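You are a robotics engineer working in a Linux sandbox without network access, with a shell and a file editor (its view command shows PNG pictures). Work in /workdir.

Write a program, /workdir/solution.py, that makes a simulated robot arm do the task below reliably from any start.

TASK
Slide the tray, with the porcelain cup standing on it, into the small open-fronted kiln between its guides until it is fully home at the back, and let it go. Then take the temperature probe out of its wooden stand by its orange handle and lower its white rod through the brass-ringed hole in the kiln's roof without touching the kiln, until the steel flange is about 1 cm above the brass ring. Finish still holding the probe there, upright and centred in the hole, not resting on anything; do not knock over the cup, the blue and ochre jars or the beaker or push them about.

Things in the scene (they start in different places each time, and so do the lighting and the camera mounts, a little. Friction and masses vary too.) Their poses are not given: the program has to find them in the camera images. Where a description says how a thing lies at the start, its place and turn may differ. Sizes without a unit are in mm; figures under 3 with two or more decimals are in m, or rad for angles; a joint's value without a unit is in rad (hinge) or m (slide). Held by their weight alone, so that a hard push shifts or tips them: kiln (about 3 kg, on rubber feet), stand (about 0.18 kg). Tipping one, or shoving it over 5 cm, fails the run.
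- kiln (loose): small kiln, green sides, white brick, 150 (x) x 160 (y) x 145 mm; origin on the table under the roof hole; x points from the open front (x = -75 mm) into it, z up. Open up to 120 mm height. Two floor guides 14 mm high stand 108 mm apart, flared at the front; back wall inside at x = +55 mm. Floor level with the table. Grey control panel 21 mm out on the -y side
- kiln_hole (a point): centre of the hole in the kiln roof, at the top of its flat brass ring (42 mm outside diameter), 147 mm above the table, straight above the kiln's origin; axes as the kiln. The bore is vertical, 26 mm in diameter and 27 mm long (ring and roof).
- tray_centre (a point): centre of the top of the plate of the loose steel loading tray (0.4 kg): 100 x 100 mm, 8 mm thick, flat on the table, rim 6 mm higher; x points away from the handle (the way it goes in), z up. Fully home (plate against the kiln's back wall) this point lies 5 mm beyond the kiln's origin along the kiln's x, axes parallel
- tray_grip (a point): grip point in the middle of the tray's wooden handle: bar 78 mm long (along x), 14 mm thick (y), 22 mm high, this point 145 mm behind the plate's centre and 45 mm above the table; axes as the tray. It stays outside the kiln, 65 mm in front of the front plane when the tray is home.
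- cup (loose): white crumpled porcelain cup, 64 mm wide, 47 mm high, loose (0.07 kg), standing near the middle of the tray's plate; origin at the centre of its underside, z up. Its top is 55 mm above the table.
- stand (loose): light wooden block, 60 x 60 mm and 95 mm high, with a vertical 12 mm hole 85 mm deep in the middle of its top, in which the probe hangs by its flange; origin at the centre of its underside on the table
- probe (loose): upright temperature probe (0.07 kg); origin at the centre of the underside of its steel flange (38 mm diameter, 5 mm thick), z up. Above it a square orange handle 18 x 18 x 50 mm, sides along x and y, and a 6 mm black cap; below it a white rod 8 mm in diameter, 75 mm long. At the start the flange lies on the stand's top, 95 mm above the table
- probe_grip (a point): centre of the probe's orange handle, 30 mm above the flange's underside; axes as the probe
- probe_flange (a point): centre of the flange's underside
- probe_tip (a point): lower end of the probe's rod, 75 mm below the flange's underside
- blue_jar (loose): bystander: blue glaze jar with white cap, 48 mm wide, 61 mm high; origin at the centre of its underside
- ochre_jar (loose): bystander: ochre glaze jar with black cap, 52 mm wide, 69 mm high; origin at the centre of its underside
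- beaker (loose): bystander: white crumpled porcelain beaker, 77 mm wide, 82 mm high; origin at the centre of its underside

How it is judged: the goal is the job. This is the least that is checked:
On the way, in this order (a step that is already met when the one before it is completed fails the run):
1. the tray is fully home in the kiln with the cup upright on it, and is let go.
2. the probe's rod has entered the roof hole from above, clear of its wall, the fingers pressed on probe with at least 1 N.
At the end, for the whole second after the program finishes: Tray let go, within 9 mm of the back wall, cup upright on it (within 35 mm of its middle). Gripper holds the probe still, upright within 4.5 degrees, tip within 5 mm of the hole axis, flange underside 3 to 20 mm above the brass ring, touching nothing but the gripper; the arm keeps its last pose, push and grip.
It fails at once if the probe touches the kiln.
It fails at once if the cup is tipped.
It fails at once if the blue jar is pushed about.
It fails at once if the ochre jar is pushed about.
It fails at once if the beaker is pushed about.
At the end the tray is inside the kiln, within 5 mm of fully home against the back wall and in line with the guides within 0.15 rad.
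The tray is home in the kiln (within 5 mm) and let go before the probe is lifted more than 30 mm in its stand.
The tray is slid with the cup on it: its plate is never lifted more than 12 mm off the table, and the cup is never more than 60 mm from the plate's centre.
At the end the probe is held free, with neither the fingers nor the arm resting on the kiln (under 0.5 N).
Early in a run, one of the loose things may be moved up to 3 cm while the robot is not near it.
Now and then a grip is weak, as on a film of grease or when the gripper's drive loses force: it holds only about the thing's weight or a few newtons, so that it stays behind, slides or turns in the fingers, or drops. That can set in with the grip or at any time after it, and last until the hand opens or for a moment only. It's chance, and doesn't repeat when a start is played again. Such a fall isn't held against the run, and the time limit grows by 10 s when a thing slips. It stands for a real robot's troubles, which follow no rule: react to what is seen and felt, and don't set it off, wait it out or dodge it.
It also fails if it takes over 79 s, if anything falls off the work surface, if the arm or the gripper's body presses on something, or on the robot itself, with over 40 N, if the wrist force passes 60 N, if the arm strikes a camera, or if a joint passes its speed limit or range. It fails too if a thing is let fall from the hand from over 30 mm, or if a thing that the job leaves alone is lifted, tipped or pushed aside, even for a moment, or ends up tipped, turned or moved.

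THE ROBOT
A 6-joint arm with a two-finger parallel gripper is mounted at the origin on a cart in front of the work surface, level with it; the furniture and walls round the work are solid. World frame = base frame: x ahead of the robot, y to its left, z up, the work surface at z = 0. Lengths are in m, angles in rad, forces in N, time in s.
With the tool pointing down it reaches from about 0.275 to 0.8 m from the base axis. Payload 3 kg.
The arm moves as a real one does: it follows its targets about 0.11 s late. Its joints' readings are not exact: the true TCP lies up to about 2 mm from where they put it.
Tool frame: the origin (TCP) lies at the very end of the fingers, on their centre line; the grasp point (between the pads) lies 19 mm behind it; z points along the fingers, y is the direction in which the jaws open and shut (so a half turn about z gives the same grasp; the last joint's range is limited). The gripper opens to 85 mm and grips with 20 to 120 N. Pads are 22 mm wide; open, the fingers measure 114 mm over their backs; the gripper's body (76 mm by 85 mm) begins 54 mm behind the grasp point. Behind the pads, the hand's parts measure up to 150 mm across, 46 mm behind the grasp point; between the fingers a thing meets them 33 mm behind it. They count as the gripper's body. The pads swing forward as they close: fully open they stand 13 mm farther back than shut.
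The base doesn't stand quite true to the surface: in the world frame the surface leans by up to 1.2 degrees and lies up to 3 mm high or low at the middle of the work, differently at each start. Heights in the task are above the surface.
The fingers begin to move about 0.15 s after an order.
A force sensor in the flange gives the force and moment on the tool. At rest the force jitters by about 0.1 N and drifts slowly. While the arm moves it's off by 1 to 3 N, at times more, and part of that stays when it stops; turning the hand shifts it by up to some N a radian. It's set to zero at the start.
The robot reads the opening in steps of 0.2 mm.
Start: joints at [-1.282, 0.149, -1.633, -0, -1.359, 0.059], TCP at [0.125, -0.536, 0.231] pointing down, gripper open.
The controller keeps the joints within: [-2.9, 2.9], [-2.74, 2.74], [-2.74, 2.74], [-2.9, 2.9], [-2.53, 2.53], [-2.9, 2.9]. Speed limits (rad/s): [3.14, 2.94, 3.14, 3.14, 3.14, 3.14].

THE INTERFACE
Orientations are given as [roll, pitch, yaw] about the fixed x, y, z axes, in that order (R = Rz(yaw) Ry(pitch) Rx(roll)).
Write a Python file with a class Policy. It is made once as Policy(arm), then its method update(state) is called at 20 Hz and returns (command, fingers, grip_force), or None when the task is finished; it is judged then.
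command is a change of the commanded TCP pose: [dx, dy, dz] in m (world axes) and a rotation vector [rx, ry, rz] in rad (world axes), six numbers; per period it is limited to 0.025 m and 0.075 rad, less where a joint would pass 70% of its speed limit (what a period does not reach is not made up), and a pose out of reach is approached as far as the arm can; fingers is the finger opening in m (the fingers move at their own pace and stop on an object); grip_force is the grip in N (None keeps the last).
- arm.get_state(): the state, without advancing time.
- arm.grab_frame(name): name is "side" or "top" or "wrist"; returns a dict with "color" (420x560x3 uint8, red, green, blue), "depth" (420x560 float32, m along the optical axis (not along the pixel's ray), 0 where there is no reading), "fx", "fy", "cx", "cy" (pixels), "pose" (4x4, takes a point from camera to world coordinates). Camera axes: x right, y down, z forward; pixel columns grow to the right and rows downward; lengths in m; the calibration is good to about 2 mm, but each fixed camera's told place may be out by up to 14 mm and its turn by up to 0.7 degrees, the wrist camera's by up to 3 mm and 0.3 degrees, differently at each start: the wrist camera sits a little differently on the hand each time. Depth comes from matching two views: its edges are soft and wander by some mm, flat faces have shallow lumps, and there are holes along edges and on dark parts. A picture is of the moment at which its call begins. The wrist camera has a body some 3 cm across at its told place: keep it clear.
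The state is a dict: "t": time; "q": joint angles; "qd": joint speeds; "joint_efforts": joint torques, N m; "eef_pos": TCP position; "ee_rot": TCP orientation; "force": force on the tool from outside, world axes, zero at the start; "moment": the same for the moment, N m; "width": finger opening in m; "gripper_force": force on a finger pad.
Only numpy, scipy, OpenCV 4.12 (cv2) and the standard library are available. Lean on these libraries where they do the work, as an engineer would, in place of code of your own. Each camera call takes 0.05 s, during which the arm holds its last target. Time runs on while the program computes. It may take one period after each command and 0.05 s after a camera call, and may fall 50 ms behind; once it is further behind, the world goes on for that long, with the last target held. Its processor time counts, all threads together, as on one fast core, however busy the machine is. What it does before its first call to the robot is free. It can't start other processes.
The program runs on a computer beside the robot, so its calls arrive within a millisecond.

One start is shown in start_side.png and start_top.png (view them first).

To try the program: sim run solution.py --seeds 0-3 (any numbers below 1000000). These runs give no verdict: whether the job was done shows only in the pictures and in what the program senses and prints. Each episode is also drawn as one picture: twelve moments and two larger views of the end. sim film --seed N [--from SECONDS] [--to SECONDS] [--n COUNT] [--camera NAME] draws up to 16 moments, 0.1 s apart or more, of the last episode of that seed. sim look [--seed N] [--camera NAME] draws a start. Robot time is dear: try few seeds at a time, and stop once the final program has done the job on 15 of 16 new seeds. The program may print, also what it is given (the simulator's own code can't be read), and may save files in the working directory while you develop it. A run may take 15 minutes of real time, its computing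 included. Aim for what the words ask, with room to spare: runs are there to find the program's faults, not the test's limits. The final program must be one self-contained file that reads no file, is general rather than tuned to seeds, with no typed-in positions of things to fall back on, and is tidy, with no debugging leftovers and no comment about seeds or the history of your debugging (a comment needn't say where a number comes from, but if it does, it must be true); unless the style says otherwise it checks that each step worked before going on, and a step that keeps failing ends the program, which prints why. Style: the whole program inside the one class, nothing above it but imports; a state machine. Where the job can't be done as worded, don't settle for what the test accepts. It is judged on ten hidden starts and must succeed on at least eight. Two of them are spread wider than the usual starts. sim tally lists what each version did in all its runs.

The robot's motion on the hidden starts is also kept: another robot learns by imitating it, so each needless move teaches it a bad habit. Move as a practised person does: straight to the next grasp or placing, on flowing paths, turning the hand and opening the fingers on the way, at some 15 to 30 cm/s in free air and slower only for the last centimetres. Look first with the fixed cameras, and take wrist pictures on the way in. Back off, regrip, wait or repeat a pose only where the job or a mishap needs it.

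View /workdir/start_side.png

View /workdir/start_top.png

```bash
cd /workdir; ls -la; sim --help; sim run --help; sim look --help; sim film --help; python3 -c "import numpy,scipy,cv2;print(numpy.__version__,scipy.__version__,cv2.__version__)"; nproc
```

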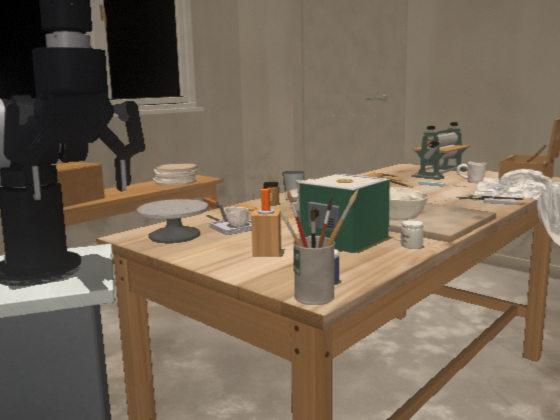

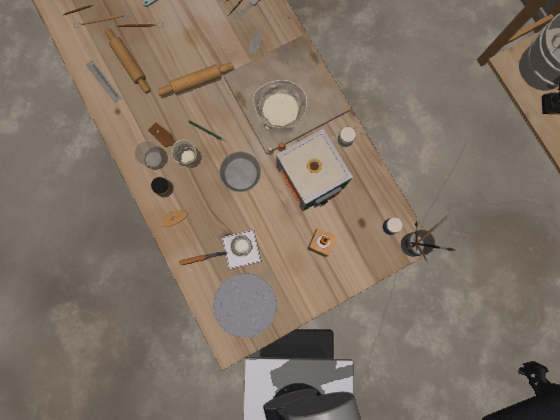

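```text
total 624
drwxr-xr-x  3 agent agent   4096 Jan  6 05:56 .
drwxr-xr-x 23 root  root    4096 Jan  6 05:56 ..
drwxr-xr-x  2 agent agent   4096 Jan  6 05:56 pics
-rw-r--r--  1 agent agent 301627 Jan  1  1970 start_side.png
-rw-r--r--  1 agent agent 320045 Jan  1  1970 start_top.png
usage: sim [-h] {run,look,film,tally} ...

positional arguments:
  {run,look,film,tally}

options:
  -h, --help            show this help message and exit
usage: sim run [-h] [--seeds SEEDS] [--film] program

positional arguments:
  program

options:
  -h, --help     show this help message and exit
  --seeds SEEDS
  --film
usage: sim look [-h] [--seed SEED] [--camera CAMERA]

options:
  -h, --help       show this help message and exit
  --seed SEED
  --camera CAMERA
usage: sim film [-h] [--seed SEED] [--from START] [--to STOP] [--n N]
                [--camera CAMERA]

options:
  -h, --help       show this help message and exit
  --seed SEED
  --from START
  --to STOP
  --n N
  --camera CAMERA
2.3.5 1.16.1 4.12.0
4
```

```bash
cd /workdir; for s in 0 1 2 3 4 5; do sim look --seed $s --camera top; done; sim look --seed 0 --camera wrist; sim look --seed 1; ls pics; sim tally
```

```text
picture: /workdir/pics/look_1.png
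picture: /workdir/pics/look_2.png
picture: /workdir/pics/look_3.png
picture: /workdir/pics/look_4.png
picture: /workdir/pics/look_5.png
picture: /workdir/pics/look_6.png
picture: /workdir/pics/look_7.png
picture: /workdir/pics/look_8.png
look_1.png
look_2.png
look_3.png
look_4.png
look_5.png
look_6.png
look_7.png
look_8.png
no runs yet
```

```bash
cd /workdir; python3 -c "
import cv2,numpy as np
im=[cv2.imread(f'pics/look_{i}.png') for i in range(1,9)]
print([i.shape for i in im])
im=[cv2.resize(i,(560,420)) for i in im]
cv2.imwrite('m.png',np.vstack([np.hstack(im[:3]),np.hstack(im[3:6]),np.hstack(im[6:]+[im[0]*0])]))"
```

View /workdir/m.png

```text
[(420, 560, 3), (420, 560, 3), (420, 560, 3), (420, 560, 3), (420, 560, 3), (420, 560, 3), (420, 560, 3), (420, 560, 3)]
```

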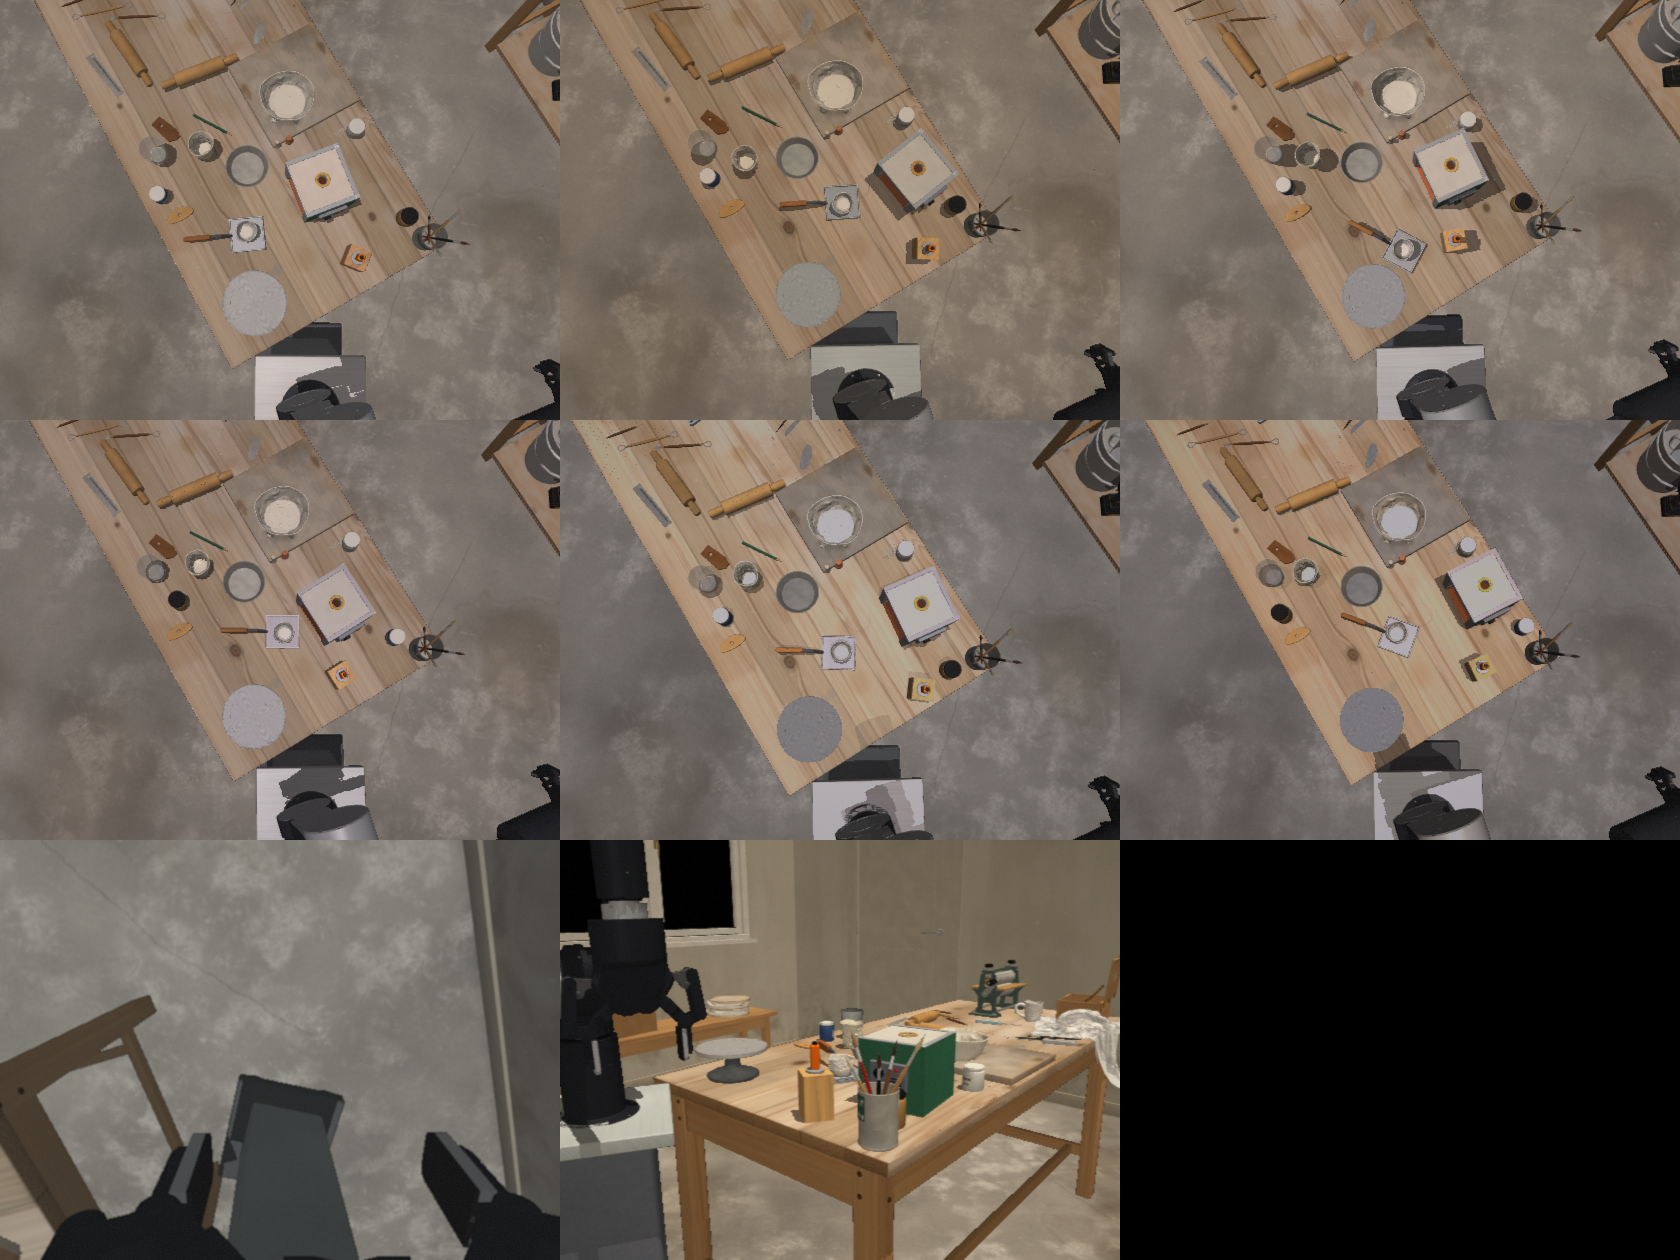

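```bash
cd /workdir; mkdir -p dev data; cat > dev/cap.py <<'E'
import numpy as np, pickle, os, time
class Policy:
    def __init__(s, arm):
        s.arm=arm
    def update(s, st):
        d={n:s.arm.grab_frame(n) for n in ('top','side','wrist')}
        d['top2']=s.arm.grab_frame('top')
        d['st']=st
        fn='data/cap_%d.pkl'%(time.time_ns())
        pickle.dump(d,open(fn,'wb'))
        print(fn, os.getcwd())
        np.set_printoptions(precision=4,suppress=True)
        for n in ('top','side','wrist'): print(n,d[n]['pose'],d[n]['fx'],d[n]['cx'],d[n]['cy'])
        print(st)
        return None
E
sim run dev/cap.py --seeds 0-1; ls data
```

```text
seed 0: ran (1.5 s)
  peaks (forces smoothed over 0.04 s; joint_speed as a share of its limit): {'wrist_N': 0.03, 'joint_speed': 0.0}
  printed:
    data/cap_1799215028443342996.pkl /workdir
    top [[-0.003  -0.9926  0.1212  0.4127]
     [-0.9999  0.0042  0.0093  0.0808]
     [-0.0098 -0.1212 -0.9926  1.4207]
     [ 0.      0.      0.      1.    ]] 474.32492564222736 278.2907319104796 208.6293334942545
    side [[ 0.9436 -0.0931  0.3178  0.1346]
     [-0.3294 -0.1674  0.9292 -1.1517]
     [-0.0333 -0.9815 -0.1886  0.3596]
     [ 0.      0.      0.      1.    ]] 525.6753437100142 274.91043916327095 198.42621812390294
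    wrist [[-0.9737 -0.2152 -0.0752  0.16  ]
     [-0.228   0.9193  0.3207 -0.613 ]
     [ 0.0002  0.3294 -0.9442  0.3742]
     [ 0.      0.      0.      1.    ]] 367.93950716262094 275.644626340969 214.32153014193645
    {'t': 0.0, 'q': array([-1.2821,  0.1496, -1.6335,  0.0001, -1.3595,  0.0589]), 'qd': array([ 0.0012, -0.0007, -0.0022, -0.0008, -0.0025, -0.0001]), 'joint_efforts': array([ -0.1127, -25.0095,  25.4478,  -0.711 ,   0.0216,   0.0032]), 'eef_pos': array([ 0.1253, -0.5353,  0.2308]), 'ee_rot': array([-3.1416,  0.0011, -1.341 ]), 'force': array([0., 0., 0.]), 'moment': array([-0.0001, -0.0008,  0.0005]), 'gripper_force': 0.0, 'width': 0.08537399999999999}
seed 1: ran (1.5 s)
  peaks (forces smoothed over 0.04 s; joint_speed as a share of its limit): {'wrist_N': 0.02, 'joint_speed': 0.0}
  printed:
    data/cap_1799215028476331903.pkl /workdir
    top [[-0.0189 -0.9965  0.0813  0.4254]
     [-0.9998  0.0188 -0.0025  0.0905]
     [ 0.0009 -0.0813 -0.9967  1.4093]
     [ 0.      0.      0.      1.    ]] 474.32492564222736 278.2907319104796 208.6293334942545
    side [[ 0.9463 -0.1039  0.3061  0.1589]
     [-0.322  -0.2192  0.921  -1.143 ]
     [-0.0286 -0.9701 -0.2409  0.4025]
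     [ 0.      0.      0.      1.    ]] 525.6753437100142 274.91043916327095 198.42621812390294
    wrist [[-0.9737 -0.2152 -0.0752  0.1599]
     [-0.228   0.9193  0.3207 -0.613 ]
     [ 0.0002  0.3294 -0.9442  0.3742]
     [ 0.      0.      0.      1.    ]] 367.93950716262094 275.644626340969 214.32153014193645
    {'t': 0.0, 'q': array([-1.2821,  0.1496, -1.6335,  0.0001, -1.3595,  0.0589]), 'qd': array([-0.0002,  0.0004, -0.0015,  0.0001,  0.0017,  0.0022]), 'joint_efforts': array([  0.4103, -34.4901,  25.3902,  -0.6675,   0.0148,   0.0074]), 'eef_pos': array([ 0.1252, -0.5353,  0.2308]), 'ee_rot': array([-3.1416,  0.0011, -1.341 ]), 'force': array([0., 0., 0.]), 'moment': array([0.0088, 0.0059, 0.0033]), 'gripper_force': 0.0, 'width': 0.08537399999999999}
2 run
cap_1799215028443342996.pkl
cap_1799215028476331903.pkl
```

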